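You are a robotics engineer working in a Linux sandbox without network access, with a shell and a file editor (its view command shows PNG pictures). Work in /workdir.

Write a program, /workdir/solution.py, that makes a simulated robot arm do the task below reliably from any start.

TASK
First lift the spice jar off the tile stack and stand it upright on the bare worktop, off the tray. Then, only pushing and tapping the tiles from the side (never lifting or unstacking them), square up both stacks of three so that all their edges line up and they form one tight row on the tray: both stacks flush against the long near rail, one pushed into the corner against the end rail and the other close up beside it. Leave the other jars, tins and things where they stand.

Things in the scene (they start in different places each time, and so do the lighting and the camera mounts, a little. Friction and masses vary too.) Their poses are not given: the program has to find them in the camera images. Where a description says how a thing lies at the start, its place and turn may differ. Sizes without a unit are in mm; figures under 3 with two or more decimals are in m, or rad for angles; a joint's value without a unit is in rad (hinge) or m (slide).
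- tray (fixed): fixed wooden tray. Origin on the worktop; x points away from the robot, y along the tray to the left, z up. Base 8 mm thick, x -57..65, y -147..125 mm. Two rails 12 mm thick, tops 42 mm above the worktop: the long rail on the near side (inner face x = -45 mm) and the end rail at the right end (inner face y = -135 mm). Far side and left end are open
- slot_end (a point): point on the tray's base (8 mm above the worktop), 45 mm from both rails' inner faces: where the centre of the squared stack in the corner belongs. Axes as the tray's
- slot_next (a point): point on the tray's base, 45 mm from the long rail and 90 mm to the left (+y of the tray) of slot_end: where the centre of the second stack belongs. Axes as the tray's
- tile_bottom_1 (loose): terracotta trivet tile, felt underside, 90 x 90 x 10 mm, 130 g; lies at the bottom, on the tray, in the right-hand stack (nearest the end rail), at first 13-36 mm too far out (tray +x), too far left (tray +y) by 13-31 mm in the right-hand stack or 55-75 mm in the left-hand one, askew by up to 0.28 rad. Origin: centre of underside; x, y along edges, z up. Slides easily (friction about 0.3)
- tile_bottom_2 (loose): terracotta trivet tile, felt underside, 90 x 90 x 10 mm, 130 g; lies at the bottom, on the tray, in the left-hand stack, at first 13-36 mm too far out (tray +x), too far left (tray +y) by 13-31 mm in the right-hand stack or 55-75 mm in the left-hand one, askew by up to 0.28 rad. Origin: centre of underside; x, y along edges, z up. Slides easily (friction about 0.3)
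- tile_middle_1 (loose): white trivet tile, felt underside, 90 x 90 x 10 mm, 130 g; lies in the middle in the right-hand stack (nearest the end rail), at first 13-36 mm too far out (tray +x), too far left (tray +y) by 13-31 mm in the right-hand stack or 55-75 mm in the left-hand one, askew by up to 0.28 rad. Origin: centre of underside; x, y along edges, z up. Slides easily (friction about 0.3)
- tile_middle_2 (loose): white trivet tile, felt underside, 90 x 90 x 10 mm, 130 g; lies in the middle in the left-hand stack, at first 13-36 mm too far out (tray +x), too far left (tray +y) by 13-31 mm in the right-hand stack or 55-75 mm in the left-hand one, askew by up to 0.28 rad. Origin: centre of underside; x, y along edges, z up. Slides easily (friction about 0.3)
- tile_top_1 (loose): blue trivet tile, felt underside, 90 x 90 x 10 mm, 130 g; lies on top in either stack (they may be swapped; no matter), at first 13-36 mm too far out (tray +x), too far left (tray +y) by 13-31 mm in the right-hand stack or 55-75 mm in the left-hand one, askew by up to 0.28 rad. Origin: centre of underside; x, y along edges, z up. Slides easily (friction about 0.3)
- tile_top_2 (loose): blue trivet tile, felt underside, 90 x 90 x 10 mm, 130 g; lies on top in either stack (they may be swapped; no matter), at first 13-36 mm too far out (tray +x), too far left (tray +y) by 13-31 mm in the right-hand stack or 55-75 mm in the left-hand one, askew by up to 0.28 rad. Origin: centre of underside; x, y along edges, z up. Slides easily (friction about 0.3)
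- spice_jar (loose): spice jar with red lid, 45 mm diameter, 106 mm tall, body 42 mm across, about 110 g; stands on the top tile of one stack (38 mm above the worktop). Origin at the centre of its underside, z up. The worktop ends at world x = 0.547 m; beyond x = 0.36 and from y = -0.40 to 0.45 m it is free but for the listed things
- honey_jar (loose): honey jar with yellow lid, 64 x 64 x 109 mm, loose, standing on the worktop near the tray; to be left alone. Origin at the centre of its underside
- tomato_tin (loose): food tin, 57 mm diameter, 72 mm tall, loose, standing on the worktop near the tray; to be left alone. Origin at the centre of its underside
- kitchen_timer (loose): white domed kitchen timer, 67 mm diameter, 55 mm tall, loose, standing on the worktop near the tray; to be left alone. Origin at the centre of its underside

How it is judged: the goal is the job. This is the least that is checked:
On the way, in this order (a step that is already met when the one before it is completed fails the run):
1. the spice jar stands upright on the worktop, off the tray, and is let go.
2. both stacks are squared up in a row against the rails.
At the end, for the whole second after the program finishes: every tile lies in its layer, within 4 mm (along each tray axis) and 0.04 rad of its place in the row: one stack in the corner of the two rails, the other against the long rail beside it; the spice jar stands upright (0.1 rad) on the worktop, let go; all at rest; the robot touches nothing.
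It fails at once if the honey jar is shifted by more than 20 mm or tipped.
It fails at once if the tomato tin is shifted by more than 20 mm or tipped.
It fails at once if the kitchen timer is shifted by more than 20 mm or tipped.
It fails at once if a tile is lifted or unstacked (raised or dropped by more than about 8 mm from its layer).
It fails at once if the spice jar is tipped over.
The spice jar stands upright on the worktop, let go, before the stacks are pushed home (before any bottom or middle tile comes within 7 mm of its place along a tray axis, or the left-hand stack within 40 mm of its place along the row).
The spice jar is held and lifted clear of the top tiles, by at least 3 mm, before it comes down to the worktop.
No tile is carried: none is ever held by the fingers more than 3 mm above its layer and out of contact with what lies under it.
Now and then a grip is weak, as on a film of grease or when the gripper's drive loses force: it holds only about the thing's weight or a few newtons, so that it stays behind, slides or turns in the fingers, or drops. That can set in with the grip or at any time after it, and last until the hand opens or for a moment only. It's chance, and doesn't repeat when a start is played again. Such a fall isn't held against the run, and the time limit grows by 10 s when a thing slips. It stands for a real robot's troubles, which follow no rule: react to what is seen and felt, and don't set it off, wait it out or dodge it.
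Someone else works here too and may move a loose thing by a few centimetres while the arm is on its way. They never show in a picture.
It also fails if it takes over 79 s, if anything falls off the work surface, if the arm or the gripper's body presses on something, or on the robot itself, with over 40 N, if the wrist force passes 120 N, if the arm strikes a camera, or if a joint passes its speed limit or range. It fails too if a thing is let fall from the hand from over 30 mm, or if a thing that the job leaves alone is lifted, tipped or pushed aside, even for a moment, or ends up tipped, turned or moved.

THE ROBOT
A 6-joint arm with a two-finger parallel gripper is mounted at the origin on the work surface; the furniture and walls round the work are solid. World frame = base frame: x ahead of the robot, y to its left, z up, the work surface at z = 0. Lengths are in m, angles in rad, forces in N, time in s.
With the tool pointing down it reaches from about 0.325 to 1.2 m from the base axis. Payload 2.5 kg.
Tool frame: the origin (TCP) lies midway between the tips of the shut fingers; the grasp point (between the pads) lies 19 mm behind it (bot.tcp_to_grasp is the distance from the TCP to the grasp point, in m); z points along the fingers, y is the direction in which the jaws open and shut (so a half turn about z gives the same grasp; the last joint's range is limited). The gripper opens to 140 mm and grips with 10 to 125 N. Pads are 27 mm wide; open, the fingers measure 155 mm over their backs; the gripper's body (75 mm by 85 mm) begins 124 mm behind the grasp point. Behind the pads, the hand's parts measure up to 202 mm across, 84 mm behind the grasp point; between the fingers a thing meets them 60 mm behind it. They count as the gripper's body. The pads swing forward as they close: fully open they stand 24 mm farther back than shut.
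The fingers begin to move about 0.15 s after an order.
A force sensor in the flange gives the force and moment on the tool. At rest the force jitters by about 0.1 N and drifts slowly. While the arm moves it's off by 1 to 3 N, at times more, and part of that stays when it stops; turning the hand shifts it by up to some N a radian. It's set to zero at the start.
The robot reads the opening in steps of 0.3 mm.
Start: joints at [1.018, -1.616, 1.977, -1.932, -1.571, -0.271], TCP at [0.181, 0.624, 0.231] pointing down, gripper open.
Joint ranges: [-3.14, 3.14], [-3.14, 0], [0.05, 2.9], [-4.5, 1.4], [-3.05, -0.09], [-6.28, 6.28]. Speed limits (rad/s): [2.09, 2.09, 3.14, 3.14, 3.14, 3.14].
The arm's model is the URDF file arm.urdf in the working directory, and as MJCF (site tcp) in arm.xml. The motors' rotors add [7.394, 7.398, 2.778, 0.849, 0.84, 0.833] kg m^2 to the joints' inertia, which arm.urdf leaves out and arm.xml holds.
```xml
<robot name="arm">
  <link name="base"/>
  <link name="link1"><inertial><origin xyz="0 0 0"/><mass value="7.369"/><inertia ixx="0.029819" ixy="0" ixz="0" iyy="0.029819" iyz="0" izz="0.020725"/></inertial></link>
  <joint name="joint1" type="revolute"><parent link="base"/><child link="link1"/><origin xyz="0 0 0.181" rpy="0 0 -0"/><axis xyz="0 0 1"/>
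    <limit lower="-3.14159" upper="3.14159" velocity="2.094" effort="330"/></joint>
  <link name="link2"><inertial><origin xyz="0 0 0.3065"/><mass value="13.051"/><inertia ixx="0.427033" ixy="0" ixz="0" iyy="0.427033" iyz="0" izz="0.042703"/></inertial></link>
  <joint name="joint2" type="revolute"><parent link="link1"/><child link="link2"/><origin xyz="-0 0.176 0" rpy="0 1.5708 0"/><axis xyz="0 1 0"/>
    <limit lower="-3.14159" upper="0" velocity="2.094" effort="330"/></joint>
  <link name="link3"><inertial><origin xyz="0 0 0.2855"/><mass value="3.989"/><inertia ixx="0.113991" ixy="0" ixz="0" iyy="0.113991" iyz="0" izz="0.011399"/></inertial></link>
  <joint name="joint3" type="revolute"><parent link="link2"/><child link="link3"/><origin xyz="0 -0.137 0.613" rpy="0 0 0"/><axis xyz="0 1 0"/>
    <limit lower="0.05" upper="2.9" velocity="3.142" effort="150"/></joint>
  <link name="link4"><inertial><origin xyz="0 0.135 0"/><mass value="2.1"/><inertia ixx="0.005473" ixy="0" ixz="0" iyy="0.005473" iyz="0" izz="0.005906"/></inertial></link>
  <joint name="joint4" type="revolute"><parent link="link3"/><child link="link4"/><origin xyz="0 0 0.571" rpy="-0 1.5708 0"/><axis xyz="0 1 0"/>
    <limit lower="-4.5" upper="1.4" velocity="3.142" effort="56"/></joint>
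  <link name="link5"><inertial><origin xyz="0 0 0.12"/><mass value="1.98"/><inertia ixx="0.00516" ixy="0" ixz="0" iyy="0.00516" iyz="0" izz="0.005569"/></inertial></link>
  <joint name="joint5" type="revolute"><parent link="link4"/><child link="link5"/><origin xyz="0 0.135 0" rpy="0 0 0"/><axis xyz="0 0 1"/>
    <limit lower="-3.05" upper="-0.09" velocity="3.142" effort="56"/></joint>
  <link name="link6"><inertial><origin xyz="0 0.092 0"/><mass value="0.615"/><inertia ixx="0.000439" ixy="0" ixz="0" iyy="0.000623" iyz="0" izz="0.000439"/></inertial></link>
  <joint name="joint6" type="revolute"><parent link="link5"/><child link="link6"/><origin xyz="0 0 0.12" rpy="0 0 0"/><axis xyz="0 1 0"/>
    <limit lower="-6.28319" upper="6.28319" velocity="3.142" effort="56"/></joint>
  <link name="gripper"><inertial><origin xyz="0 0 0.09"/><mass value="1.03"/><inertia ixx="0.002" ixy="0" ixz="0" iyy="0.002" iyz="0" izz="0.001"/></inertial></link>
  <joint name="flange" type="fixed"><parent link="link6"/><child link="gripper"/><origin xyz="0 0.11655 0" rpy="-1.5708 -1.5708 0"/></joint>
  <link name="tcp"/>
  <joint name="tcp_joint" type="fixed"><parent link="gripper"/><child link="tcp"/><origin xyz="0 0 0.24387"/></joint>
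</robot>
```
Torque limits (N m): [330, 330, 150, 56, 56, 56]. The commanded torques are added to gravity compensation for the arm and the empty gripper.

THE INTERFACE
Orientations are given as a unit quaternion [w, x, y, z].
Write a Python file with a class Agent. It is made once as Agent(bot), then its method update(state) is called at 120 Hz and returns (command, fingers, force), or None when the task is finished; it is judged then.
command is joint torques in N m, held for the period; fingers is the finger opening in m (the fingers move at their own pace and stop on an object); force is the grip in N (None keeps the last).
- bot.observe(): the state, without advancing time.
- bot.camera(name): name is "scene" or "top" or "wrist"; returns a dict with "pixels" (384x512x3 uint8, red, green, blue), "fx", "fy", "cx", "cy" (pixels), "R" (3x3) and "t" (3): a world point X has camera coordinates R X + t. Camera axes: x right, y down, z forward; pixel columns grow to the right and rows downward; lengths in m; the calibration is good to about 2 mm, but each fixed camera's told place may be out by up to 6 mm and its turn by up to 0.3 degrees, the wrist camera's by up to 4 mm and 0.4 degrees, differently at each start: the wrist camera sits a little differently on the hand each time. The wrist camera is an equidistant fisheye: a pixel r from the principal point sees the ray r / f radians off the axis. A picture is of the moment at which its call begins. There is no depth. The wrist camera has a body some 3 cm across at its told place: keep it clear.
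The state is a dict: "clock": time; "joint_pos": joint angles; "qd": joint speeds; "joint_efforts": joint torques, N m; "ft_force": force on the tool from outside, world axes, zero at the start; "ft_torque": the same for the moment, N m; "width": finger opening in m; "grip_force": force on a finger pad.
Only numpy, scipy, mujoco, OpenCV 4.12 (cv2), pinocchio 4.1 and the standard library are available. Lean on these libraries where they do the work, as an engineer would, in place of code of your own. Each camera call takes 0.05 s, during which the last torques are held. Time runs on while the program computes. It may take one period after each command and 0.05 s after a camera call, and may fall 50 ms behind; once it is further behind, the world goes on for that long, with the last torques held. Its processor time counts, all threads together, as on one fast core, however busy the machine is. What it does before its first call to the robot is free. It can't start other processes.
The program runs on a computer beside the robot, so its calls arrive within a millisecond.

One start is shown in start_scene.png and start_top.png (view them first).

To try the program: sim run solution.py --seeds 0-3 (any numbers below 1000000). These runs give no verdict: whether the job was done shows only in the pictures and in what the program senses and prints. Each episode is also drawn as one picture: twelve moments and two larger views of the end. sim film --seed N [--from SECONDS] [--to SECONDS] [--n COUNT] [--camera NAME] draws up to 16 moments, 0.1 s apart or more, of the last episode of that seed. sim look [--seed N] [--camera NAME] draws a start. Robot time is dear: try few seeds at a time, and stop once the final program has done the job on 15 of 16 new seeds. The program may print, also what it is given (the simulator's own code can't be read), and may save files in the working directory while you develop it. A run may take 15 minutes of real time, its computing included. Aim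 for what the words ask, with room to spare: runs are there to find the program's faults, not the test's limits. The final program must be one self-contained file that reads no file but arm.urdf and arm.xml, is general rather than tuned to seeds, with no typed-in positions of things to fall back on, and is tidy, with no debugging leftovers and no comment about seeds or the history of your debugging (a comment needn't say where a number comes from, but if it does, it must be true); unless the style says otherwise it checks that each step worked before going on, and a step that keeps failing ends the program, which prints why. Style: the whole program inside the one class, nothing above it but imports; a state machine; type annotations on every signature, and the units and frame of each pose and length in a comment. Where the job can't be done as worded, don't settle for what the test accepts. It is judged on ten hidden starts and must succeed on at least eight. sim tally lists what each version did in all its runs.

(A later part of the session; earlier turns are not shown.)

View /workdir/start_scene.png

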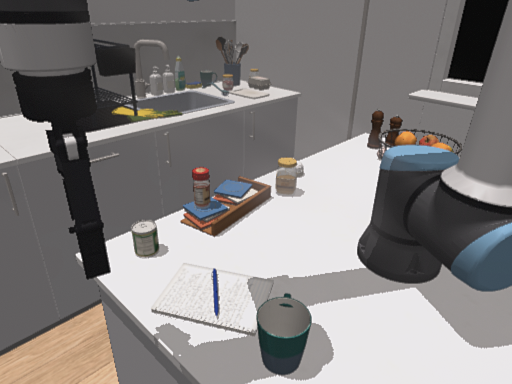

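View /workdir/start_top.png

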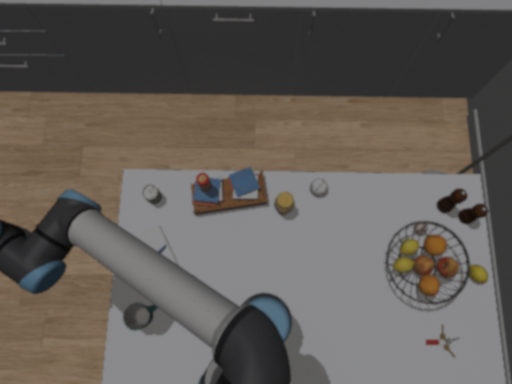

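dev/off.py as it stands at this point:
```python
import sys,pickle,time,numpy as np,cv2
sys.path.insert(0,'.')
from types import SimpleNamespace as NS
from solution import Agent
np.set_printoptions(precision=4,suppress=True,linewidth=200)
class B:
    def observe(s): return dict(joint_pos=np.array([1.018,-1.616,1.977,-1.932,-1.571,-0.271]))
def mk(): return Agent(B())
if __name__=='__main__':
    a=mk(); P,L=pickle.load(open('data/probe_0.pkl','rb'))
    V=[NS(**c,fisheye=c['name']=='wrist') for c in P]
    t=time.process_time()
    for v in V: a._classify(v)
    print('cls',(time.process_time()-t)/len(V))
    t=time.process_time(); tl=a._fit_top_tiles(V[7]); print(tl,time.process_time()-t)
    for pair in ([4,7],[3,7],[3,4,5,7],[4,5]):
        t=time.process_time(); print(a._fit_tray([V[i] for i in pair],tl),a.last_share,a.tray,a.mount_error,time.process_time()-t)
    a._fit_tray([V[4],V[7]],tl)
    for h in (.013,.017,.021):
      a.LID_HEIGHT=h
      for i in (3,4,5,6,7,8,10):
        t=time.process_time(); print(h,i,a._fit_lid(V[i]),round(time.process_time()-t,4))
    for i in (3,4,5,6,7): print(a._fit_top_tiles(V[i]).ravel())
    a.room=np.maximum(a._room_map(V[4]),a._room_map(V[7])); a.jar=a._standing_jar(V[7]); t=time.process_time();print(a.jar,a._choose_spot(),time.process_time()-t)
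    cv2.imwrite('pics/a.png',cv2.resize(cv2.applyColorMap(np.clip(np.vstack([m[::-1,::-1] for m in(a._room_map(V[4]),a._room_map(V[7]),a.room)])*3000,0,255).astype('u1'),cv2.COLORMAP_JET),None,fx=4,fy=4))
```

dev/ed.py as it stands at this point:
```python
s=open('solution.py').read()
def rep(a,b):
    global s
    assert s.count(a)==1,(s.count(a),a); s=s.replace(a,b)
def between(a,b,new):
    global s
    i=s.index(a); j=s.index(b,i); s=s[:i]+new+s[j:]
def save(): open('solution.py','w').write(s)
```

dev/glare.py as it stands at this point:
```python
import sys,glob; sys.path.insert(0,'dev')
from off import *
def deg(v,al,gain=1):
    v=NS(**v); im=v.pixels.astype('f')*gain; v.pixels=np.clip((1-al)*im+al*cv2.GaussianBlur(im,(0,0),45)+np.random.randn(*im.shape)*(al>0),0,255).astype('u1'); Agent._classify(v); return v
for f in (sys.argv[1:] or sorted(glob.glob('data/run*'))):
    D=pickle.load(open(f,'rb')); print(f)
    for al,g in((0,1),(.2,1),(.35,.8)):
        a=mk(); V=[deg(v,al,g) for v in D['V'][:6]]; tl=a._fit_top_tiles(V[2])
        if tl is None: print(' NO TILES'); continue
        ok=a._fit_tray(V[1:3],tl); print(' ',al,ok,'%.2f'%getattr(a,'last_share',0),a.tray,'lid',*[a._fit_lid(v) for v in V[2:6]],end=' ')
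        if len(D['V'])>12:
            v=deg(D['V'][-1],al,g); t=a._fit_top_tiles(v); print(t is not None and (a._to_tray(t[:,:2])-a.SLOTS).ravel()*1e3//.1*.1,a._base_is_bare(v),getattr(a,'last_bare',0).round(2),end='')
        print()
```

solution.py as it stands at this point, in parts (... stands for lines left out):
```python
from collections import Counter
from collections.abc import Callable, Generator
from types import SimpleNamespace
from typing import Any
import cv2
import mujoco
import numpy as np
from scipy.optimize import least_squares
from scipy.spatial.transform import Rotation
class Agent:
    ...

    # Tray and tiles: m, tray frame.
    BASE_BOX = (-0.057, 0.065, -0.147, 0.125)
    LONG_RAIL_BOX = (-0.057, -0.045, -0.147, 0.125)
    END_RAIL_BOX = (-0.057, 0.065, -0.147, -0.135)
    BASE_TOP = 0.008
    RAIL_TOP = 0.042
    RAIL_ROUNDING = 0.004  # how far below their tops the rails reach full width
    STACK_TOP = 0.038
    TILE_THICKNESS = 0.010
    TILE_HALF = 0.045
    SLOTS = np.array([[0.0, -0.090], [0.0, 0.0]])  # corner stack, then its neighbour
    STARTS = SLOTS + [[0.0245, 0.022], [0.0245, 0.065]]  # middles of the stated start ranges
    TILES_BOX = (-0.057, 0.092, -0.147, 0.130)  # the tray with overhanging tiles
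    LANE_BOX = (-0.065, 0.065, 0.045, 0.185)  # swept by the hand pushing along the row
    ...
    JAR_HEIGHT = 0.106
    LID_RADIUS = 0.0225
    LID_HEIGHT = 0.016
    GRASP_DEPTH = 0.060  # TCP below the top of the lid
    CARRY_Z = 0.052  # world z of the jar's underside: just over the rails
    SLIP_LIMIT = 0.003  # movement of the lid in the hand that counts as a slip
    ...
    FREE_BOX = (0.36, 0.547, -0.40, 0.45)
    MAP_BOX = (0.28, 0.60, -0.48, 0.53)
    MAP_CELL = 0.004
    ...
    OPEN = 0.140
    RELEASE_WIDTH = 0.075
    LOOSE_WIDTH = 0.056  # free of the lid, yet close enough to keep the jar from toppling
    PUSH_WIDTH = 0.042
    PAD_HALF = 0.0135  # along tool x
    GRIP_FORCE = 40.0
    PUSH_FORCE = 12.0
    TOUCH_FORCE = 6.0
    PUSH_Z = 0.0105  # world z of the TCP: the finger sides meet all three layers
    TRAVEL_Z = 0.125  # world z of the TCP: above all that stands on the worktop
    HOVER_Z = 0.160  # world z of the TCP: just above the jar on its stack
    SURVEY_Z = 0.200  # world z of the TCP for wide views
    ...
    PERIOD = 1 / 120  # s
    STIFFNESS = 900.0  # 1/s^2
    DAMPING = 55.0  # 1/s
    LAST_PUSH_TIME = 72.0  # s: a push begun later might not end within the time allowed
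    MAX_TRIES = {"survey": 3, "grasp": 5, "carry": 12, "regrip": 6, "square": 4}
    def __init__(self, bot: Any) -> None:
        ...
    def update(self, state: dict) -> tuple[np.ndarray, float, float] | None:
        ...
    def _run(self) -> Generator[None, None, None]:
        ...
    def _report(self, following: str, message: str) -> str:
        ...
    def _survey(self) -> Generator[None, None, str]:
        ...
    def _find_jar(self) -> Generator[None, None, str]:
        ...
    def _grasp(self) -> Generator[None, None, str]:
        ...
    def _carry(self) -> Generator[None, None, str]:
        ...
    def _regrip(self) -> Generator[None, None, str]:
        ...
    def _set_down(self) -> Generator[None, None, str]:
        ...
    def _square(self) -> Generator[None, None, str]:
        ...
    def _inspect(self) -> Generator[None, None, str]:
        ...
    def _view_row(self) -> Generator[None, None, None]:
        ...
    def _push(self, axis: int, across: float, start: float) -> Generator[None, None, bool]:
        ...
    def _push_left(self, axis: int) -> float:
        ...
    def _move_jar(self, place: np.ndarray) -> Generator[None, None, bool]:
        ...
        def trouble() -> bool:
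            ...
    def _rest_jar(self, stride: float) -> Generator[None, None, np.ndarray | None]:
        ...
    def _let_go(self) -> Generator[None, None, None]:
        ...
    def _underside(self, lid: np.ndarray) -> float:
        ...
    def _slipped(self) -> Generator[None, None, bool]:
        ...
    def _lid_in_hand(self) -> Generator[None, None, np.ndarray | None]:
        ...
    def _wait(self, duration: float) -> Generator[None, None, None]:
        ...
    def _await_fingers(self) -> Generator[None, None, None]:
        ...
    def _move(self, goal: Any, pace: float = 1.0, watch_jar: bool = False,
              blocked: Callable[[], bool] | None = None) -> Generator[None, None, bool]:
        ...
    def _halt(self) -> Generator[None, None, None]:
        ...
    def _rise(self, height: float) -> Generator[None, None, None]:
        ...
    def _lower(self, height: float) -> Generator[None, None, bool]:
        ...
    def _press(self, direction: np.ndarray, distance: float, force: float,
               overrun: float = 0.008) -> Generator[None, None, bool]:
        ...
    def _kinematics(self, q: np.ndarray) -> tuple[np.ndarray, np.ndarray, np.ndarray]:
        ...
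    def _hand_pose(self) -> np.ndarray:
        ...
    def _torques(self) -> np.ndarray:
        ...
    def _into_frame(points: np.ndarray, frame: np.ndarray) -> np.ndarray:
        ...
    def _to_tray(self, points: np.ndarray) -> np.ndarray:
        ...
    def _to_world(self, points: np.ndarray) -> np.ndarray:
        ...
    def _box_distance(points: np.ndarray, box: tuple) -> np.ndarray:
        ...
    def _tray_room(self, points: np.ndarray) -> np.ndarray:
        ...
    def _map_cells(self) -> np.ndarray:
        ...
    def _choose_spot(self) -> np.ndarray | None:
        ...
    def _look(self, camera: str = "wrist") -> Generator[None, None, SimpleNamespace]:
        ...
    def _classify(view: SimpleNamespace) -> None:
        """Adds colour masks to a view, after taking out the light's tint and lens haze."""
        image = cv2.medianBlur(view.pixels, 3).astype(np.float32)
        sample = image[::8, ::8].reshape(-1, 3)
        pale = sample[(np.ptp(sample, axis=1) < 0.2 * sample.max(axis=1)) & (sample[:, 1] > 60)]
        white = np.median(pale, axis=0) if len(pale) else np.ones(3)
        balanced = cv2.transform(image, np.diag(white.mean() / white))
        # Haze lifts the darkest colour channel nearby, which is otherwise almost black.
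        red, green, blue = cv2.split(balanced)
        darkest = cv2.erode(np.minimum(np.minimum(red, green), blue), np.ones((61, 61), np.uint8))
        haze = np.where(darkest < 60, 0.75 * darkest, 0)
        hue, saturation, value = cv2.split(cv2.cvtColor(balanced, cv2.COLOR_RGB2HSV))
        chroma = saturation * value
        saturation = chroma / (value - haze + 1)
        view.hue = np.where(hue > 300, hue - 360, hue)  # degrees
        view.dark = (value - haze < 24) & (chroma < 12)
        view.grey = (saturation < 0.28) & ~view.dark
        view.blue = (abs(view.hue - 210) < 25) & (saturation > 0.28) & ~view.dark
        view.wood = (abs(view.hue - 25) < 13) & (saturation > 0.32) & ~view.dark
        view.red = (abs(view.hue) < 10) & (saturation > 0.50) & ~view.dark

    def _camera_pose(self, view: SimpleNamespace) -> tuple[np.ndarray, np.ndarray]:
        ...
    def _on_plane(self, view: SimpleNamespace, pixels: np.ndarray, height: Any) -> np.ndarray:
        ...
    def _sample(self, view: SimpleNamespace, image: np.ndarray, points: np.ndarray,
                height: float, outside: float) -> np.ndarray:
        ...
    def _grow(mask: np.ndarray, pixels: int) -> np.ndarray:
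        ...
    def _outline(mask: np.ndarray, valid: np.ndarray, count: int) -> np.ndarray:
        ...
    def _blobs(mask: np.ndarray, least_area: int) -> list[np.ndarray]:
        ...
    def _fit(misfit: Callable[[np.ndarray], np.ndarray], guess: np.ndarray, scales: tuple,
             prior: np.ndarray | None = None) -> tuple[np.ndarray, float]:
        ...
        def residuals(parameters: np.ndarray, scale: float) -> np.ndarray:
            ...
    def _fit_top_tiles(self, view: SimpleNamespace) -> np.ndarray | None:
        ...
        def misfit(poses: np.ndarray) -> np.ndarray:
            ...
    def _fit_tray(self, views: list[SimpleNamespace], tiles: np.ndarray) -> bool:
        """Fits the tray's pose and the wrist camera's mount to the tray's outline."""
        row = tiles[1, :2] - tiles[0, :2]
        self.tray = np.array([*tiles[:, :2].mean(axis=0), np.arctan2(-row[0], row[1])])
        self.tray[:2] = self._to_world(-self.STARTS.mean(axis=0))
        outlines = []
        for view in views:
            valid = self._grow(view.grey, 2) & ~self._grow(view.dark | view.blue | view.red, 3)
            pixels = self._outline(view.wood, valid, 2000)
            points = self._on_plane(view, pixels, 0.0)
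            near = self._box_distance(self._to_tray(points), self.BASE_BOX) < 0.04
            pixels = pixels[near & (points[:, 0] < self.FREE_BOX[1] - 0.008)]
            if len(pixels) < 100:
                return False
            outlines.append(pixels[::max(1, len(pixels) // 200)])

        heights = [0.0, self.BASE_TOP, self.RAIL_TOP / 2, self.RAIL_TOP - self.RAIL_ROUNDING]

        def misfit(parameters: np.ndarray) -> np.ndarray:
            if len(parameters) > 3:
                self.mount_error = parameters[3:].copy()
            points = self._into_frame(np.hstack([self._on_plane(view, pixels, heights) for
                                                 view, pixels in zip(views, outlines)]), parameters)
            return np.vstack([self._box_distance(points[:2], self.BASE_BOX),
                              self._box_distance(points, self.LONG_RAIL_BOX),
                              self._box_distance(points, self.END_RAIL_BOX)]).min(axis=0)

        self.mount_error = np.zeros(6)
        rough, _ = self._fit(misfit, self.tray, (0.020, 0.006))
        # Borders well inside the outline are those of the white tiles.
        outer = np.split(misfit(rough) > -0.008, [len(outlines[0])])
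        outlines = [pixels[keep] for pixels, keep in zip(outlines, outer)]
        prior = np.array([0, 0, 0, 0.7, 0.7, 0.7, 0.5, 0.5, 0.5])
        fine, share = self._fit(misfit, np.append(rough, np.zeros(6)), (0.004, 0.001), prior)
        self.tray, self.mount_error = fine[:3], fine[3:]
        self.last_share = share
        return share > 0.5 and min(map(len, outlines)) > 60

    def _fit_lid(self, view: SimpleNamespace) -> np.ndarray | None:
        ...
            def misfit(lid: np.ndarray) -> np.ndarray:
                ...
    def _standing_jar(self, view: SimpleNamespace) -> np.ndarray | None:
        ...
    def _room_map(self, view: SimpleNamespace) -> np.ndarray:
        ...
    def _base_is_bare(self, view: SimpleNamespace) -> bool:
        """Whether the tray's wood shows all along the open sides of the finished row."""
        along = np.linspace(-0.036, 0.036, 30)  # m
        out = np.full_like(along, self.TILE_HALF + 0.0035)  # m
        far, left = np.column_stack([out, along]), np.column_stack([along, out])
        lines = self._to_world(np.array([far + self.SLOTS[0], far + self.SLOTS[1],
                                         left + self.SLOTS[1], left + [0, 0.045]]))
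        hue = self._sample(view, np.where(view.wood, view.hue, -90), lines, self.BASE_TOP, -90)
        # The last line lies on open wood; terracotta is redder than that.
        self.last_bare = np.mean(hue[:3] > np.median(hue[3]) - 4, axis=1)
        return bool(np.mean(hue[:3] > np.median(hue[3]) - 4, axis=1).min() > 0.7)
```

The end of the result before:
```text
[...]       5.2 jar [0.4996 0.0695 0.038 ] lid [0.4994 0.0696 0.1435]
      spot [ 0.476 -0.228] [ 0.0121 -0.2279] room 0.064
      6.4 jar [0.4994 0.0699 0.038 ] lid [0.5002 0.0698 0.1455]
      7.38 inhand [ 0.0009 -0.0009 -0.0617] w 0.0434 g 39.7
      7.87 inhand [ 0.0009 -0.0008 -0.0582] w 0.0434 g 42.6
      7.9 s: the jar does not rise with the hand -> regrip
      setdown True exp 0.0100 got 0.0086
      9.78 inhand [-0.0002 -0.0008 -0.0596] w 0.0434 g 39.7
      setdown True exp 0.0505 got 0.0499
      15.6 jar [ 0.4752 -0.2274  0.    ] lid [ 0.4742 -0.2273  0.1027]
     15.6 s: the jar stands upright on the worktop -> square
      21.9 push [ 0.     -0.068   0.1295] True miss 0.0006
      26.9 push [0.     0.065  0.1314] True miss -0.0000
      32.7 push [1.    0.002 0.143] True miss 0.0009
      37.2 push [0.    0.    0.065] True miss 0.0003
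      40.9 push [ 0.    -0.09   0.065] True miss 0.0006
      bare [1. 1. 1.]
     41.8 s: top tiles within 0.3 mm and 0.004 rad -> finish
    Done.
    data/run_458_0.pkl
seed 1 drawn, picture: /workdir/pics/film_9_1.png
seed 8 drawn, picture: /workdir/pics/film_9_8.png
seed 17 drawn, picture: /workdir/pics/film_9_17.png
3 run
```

```bash
cd /workdir; cat > dev/o5.py <<'E'
import sys; sys.path.insert(0,'dev')
from off import *
rows=[]
for f,i in eval(sys.argv[1]):
    D=pickle.load(open(f'data/{f}.pkl','rb')); v=NS(**D['V'][i]); Agent._classify(v); print(v.clock)
    a=mk(); a.tray=D['tray']; a.mount_error=D['me']
    g=np.stack(np.meshgrid(np.arange(.08,-.07,-.0005),np.arange(.135,-.16,-.0005),indexing='ij'),-1); g=a._to_world(g)
    im=np.dstack([a._sample(v,v.pixels[...,k],g,.008,0) for k in (2,1,0)]).astype('u1')
    cm=lambda a:cv2.applyColorMap(np.clip(a,0,255).astype('u1'),cv2.COLORMAP_JET)
    h=cm((a._sample(v,v.hue,g,.008,0)-5)*255/30); w=cm(a._sample(v,v.wood,g,.008,0)*255)
    for x in (im,h): x[63,::4]=255; x[::4,173]=255
    rows.append(np.hstack([im,h,w]))
cv2.imwrite('pics/a.png',np.vstack(rows))
E
python dev/o5.py "[('run_438_25',-2),('run_421_192',-1),('run_458_0',-1),('run_443_12',-2)]"
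```

View /workdir/pics/a.png

```text
62.4417
38.1167
41.775
28.0
```

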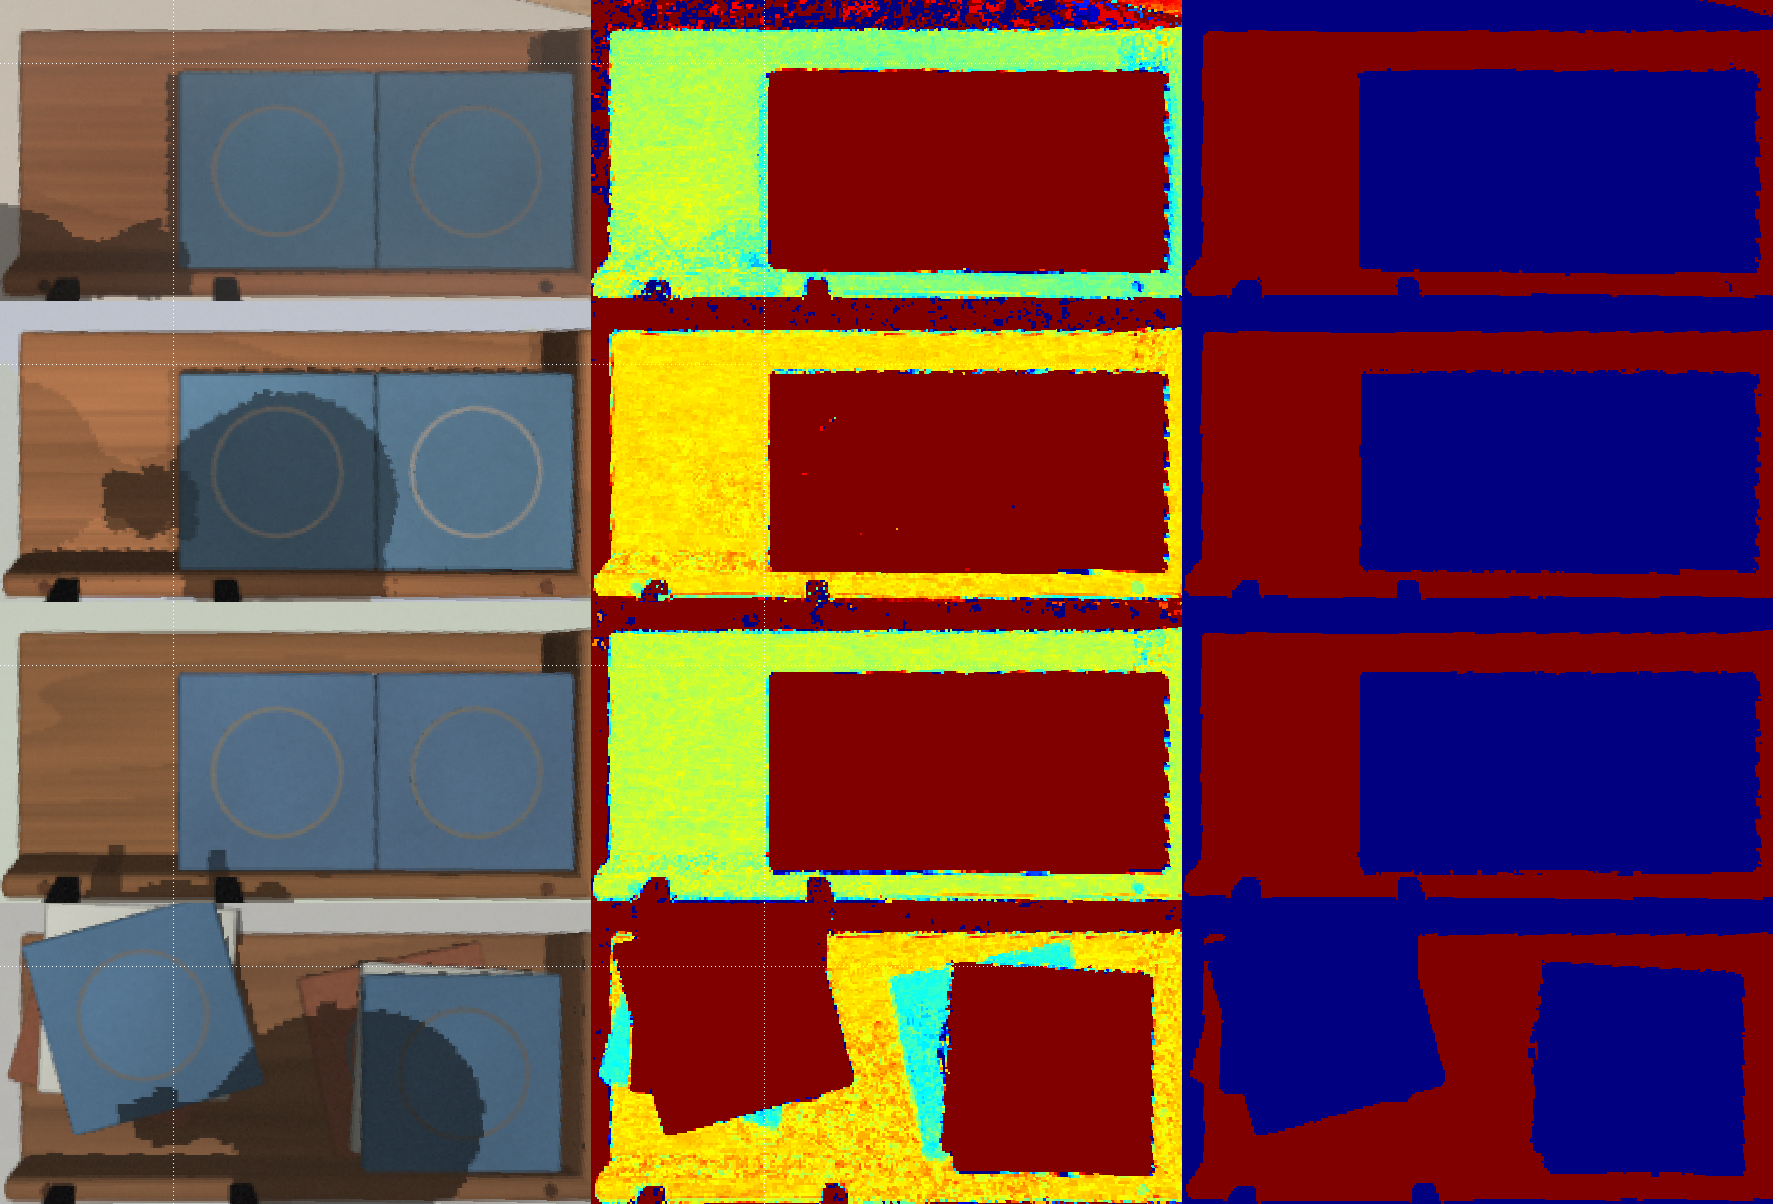

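```bash
cd /workdir; python - <<'E'
import sys; sys.path.insert(0,'dev')
from ed import *
rep("RAIL_ROUNDING = 0.004","RAIL_ROUNDING = 0.003")
rep("np.zeros(6)), (0.004, 0.001), prior)","np.zeros(6)),\n                                (0.008, 0.004, 0.002, 0.001), prior)")
rep("misfit(rough) > -0.008","misfit(rough) > -0.010")
rep("        chroma = saturation * value\n        saturation = chroma / (value - haze + 1)\n","        view.chroma = saturation * value\n        saturation = view.chroma / (value - haze + 1)\n")
rep("(chroma < 12)","(view.chroma < 12)")
i=s.index
import ed
ed.s=ed.s[:ed.s.index("        hue = self._sample(view, np.where(view.wood")]+'''        wood, hue, chroma = (self._sample(view, image, lines, self.BASE_TOP, outside=0)
                             for image in (view.wood, view.hue, view.chroma))
        # The last line lies on open wood. Terracotta is redder, but hue needs strong colour.
        terracotta = (hue < np.median(hue[3]) - 4.5) & (chroma > 0.7 * chroma[3].max())
        self.last_bare = np.mean((wood > 0) & ~terracotta, axis=1)
        return bool(np.mean((wood > 0) & ~terracotta, axis=1).min() > 0.6)
'''
ed.s=ed.s.replace("np.mean((wood > 0) & ~terracotta, axis=1).min()","np.mean((wood > 0) & ~terracotta, axis=1)[:3].min()")
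save()
E
cat > dev/o6.py <<'E'
import sys,glob; sys.path.insert(0,'dev')
from off import *
rows=[]
for f in (sys.argv[1:] or sorted(glob.glob('data/run*'))):
  D=pickle.load(open(f,'rb')); V=[NS(**v) for v in D['V'][:4]]; [Agent._classify(v) for v in V]
  a=mk(); a.tray=D['tray']; a.mount_error=D['me']; a.jar=a._standing_jar(V[3])
  if a.jar is None: continue
  a.room=np.max([a._room_map(v) for v in V[1:]],0); sp=a._choose_spot(); g=a._map_cells()
  ims=[np.dstack([a._sample(v,v.pixels[...,k],g,0,0) for k in (2,1,0)]).astype('u1') for v in V[1:3]]+[cv2.applyColorMap(np.clip(a.room*3000,0,255).astype('u1'),cv2.COLORMAP_JET)]
  if sp is not None:
    for im in ims: cv2.circle(im,tuple(np.rint((sp-g[0,0])/.004).astype(int)[::-1].tolist()),6,(255,0,255),1)
  print(f,sp); rows.append(np.hstack([im[::-1,::-1] for im in ims]))
cv2.imwrite('pics/a.png',cv2.resize(np.vstack(rows),None,fx=2.3,fy=2.3))
E
OMP_NUM_THREADS=1 python dev/o6.py;  OMP_NUM_THREADS=1 python dev/glare.py | cut -c1-260; python - <<'E'
import sys; sys.path.insert(0,'dev')
from off import *
for f,i in [('run_438_25',-2),('run_443_12',-2)]:
    D=pickle.load(open(f'data/{f}.pkl','rb')); v=NS(**D['V'][i]); Agent._classify(v); a=mk(); a.tray=D['tray']; a.mount_error=D['me']; print(a._base_is_bare(v),a.last_bare)
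E
```

View /workdir/pics/a.png

```text
data/run_421_192.pkl [ 0.476 -0.06 ]
data/run_437_127.pkl [0.384 0.356]
data/run_438_25.pkl [ 0.492 -0.188]
data/run_443_12.pkl [ 0.444 -0.228]
data/run_448_110.pkl [ 0.484 -0.132]
data/run_458_0.pkl [ 0.476 -0.228]
data/run_421_192.pkl
  0 True 0.91 [0.4207 0.1917 0.1727] lid [0.4661 0.1267 0.1381] [0.4659 0.1278 0.1433] [0.466  0.1285 0.1441] [0.4669 0.1295 0.1457] [-0.4  0.2 -0.2 -0.5] True [1. 1. 1. 1.]
  0.2 True 0.92 [0.4207 0.1915 0.1721] lid [0.4662 0.1265 0.1378] [0.4658 0.1278 0.1434] [0.4656 0.1284 0.1438] [0.4668 0.1295 0.1458] [-0.4  0.1 -0.1 -0.7] True [1. 1. 1. 1.]
 NO TILES
data/run_435_19.pkl
  0 True 0.76 [0.4353 0.0199 0.2351] lid [ 0.4892 -0.0301  0.1391] None [ 0.4906 -0.0361  0.1429] [ 0.4894 -0.0308  0.1384] 
  0.2 True 0.60 [0.4359 0.0205 0.2356] lid [ 0.4908 -0.0327  0.1336] None [ 0.4912 -0.0363  0.1418] [ 0.49   -0.0332  0.1325] 
 NO TILES
data/run_437_127.pkl
  0 True 0.86 [ 0.4367  0.1269 -0.0725] lid [0.444  0.0507 0.1436] [0.4441 0.0507 0.143 ] [0.444  0.0512 0.1432] [0.445  0.0521 0.1444] [-0.2  0.5 -0.3  0.6] True [1. 1. 1. 1.]
  0.2 True 0.87 [ 0.4369  0.1269 -0.0727] lid [0.4441 0.0503 0.1427] [0.4439 0.0507 0.142 ] [0.4443 0.0508 0.1437] [0.445  0.052  0.1442] [-0.5  0.3 -0.3  0. ] True [1. 1. 1. 1.]
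  0.35 True 0.83 [ 0.4368  0.1266 -0.073 ] lid [0.4438 0.0501 0.1425] [0.4435 0.0508 0.1416] [0.4439 0.051  0.1435] [0.4446 0.052  0.1442] [-0.8  0.8 -0.4  0. ] True [1. 1. 1. 1.]
data/run_438_25.pkl
  0 True 0.74 [0.4352 0.0198 0.2356] lid [ 0.4893 -0.0299  0.1398] [ 0.4882 -0.0308  0.141 ] [ 0.4894 -0.0305  0.144 ] [ 0.4898 -0.0303  0.1447] [-0.9  7.2 -0.8  6.8] False [1. 1. 0. 1.]
  0.2 True 0.60 [0.4365 0.0193 0.2348] lid [ 0.49   -0.0334  0.1336] [ 0.488  -0.0319  0.1411] [ 0.4897 -0.0319  0.1451] [ 0.4896 -0.0314  0.145 ] [-3.9  7.5 -3.8  6.5] False [0.93 0.5  0.   1.  ]
  0.35 True 0.80 [0.438  0.0245 0.2338] lid [ 0.4966 -0.0387  0.1247] [ 0.4924 -0.0324  0.1406] [ 0.4937 -0.032   0.1446] [ 0.4939 -0.0318  0.1451] False False [0.   0.23 0.93 0.97]
data/run_443_12.pkl
  0 True 0.76 [ 0.4427  0.0121 -0.0914] lid [ 0.4437 -0.0581  0.1413] [ 0.4435 -0.0582  0.1438] [ 0.444  -0.0588  0.1454] [ 0.4438 -0.0598  0.145 ] [ 0.  -0.4  0.  -0.9] True [1. 1. 1. 1.]
  0.2 True 0.80 [ 0.4428  0.0121 -0.0921] lid [ 0.4437 -0.0585  0.1401] [ 0.4435 -0.0583  0.1435] [ 0.4439 -0.0587  0.1449] [ 0.4438 -0.0599  0.1446] [ 0.  -0.5  0.  -1.1] True [1. 1. 1. 1.]
  0.35 True 0.74 [ 0.4427  0.012  -0.0929] lid [ 0.4434 -0.0588  0.1395] [ 0.4432 -0.0583  0.1436] [ 0.4436 -0.0587  0.145 ] [ 0.4435 -0.0599  0.1448] [-0.1 -0.6 -0.2 -1. ] True [1.   0.97 1.   1.  ]
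data/run_448_110.pkl
  0 True 0.94 [0.4479 0.1092 0.1032] lid [0.4798 0.1769 0.1402] [0.4795 0.1757 0.1438] [0.4803 0.1758 0.1457] [0.4809 0.1756 0.1464] [ 0.1 -1.   0.2 -0.5] True [1. 1. 1. 1.]
  0.2 True 0.91 [0.448  0.1092 0.1037] lid [0.4799 0.1774 0.1393] [0.4792 0.1757 0.1431] [0.48   0.1758 0.1454] [0.4807 0.1756 0.1463] [ 0.  -0.9  0.1 -0.5] True [1. 1. 1. 1.]
  0.35 True 0.87 [0.4481 0.1091 0.1034] lid [0.4799 0.1777 0.1386] [0.4785 0.1759 0.1416] [0.4798 0.1757 0.1453] [0.4805 0.1755 0.1464] [-0.2 -0.8 -0.1 -0.5] True [0.8 1.  1.  1. ]
data/run_458_0.pkl
  0 True 0.93 [ 0.4583 -0.0003  0.0247] lid [0.4998 0.0693 0.1426] [0.4994 0.0696 0.144 ] [0.5001 0.0699 0.146 ] [0.5005 0.0708 0.1465] [-0.1 -0.3 -0.1  0.1] True [1. 1. 1. 1.]
  0.2 True 0.93 [ 0.4583 -0.0004  0.0237] lid [0.5    0.0698 0.1409] [0.4992 0.0696 0.1438] [0.5001 0.0699 0.146 ] [0.5004 0.0708 0.1462] [-0.2 -0.2 -0.3  0.1] True [1. 1. 1. 1.]
  0.35 True 0.94 [ 0.4584 -0.0003  0.0243] lid [0.5003 0.0701 0.14  ] [0.4991 0.0697 0.1433] [0.5001 0.0698 0.1459] [0.5002 0.0708 0.1461] [-0.6 -0.3 -0.2  0. ] True [0.83 1.   0.97 1.  ]
True [1. 1. 1. 1.]
False [0.0333 0.0333 0.2    0.    ]
```

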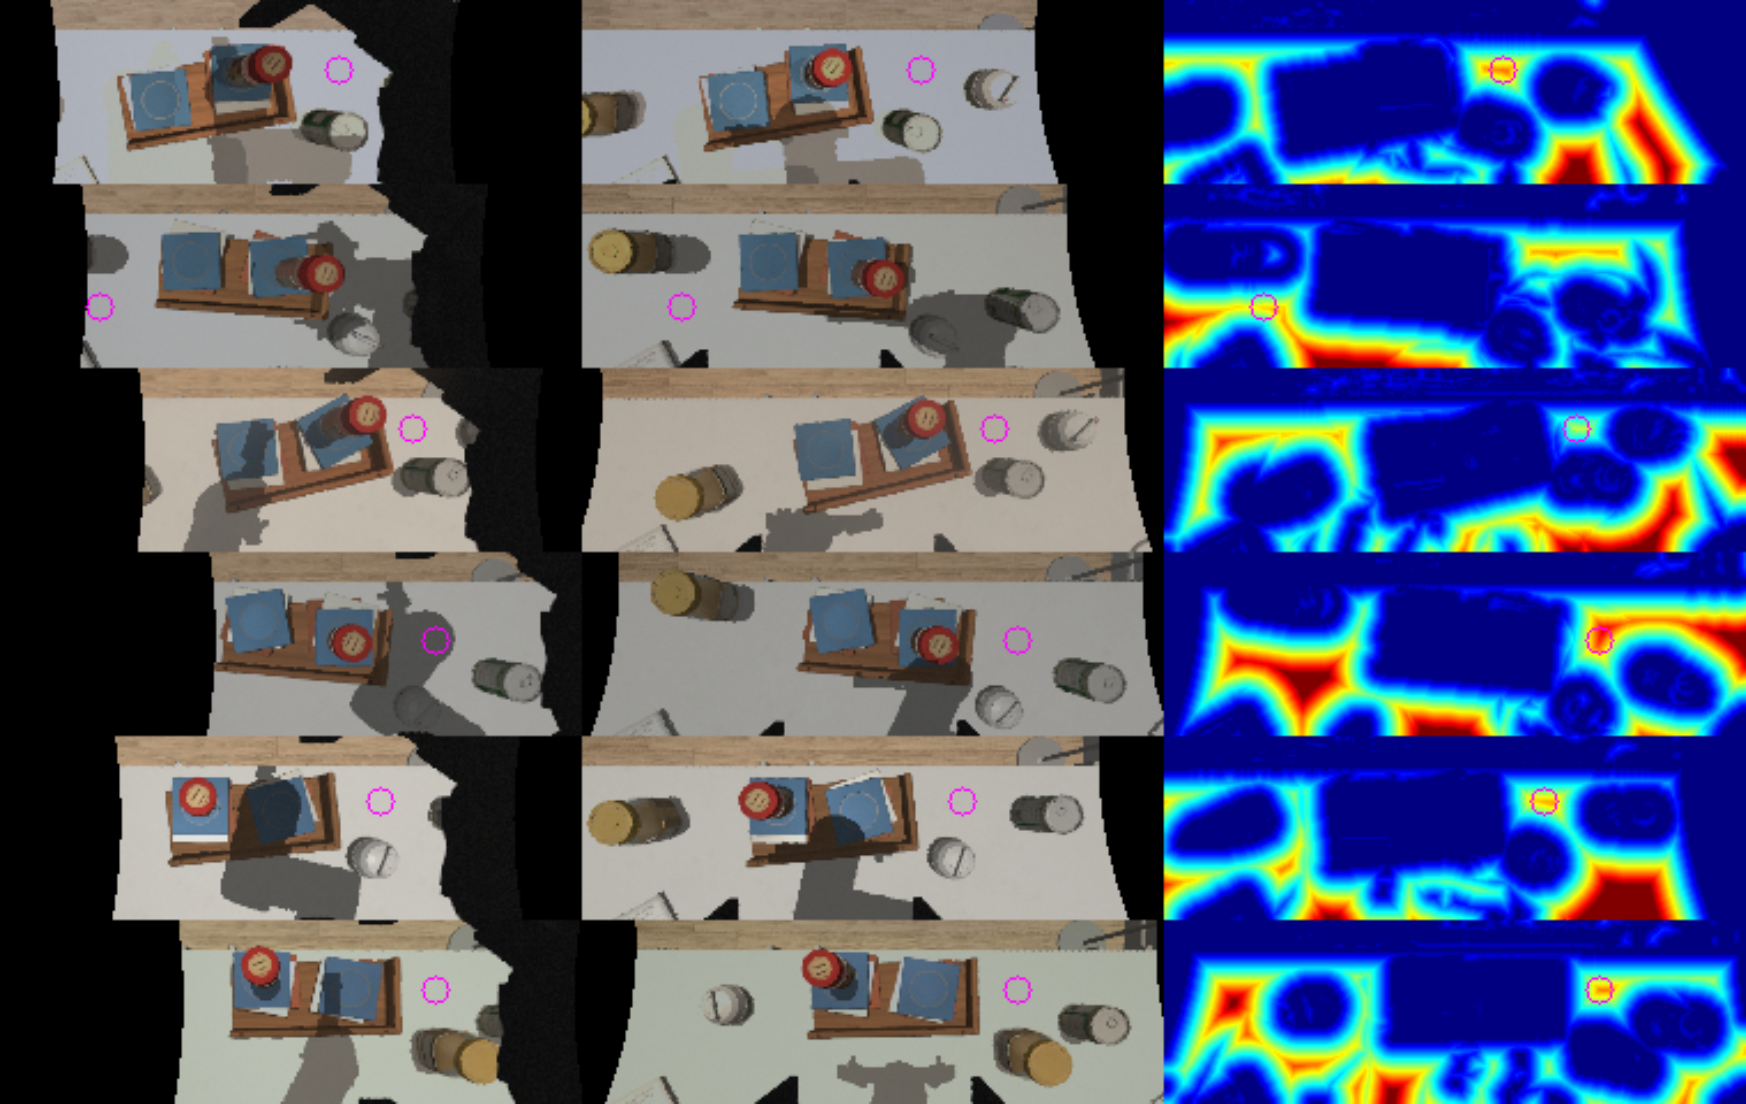

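```bash
cd /workdir; cat > dev/o7.py <<'E'
import sys,glob; sys.path.insert(0,'dev')
from off import *
import solution
ls=solution.least_squares
def spy(f,x,**k):
    r=ls(f,x,**k); print(k['args'],r.x,r.nfev,r.status,'%.2e'%r.cost,len(r.fun)); return r
D=pickle.load(open(sys.argv[1],'rb')); V=[NS(**v) for v in D['V'][:4]]; [Agent._classify(v) for v in V]
a=mk(); t=a._fit_top_tiles(V[2]); solution.least_squares=spy
a._fit_tray(V[1:3],t)
rows=[]
for v in V[1:3]:
    valid = a._grow(v.grey, 2) & ~a._grow(v.dark | v.blue | v.red, 3); px=a._outline(v.wood,valid,2000)
    im=cv2.resize(v.pixels[...,::-1],None,fx=3,fy=3)
    P=a._to_tray(a._on_plane(v,px,[0,.008,.021,.039])); m=np.vstack([a._box_distance(P[:2],a.BASE_BOX),a._box_distance(P,a.LONG_RAIL_BOX),a._box_distance(P,a.END_RAIL_BOX)]).min(0)
    for p,e in zip(px,m): cv2.circle(im,tuple((p*3+1).astype(int).tolist()),1,(0,255,0) if abs(e)<.0015 else (0,0,255) if e>0 else (255,0,0),-1)
    rows.append(im[:900,400:1250])
cv2.imwrite('pics/a.png',np.hstack(rows))
E
python dev/o7.py data/run_438_25.pkl
```

View /workdir/pics/a.png

```text
(0.02,) [0.4372 0.021  0.2217] 6 2 2.68e-02 492
(0.006,) [0.4358 0.0208 0.2314] 4 2 3.91e-03 492
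(0.008,) [ 0.4358  0.0199  0.2314  0.001  -0.0017  0.0015 -0.0065  0.0011  0.0013] 10 2 6.10e-04 311
(0.004,) [ 0.4354  0.0197  0.2337  0.0007  0.0001  0.0008 -0.0034  0.0013  0.0004] 7 2 3.30e-04 311
(0.002,) [ 0.435   0.0194  0.2354  0.0006  0.0012 -0.0001 -0.0017  0.0009  0.    ] 8 4 1.41e-04 311
(0.001,) [ 0.4352  0.0198  0.2356  0.0009  0.0012 -0.0004 -0.0008  0.0008  0.0001] 3 2 5.35e-05 311
```

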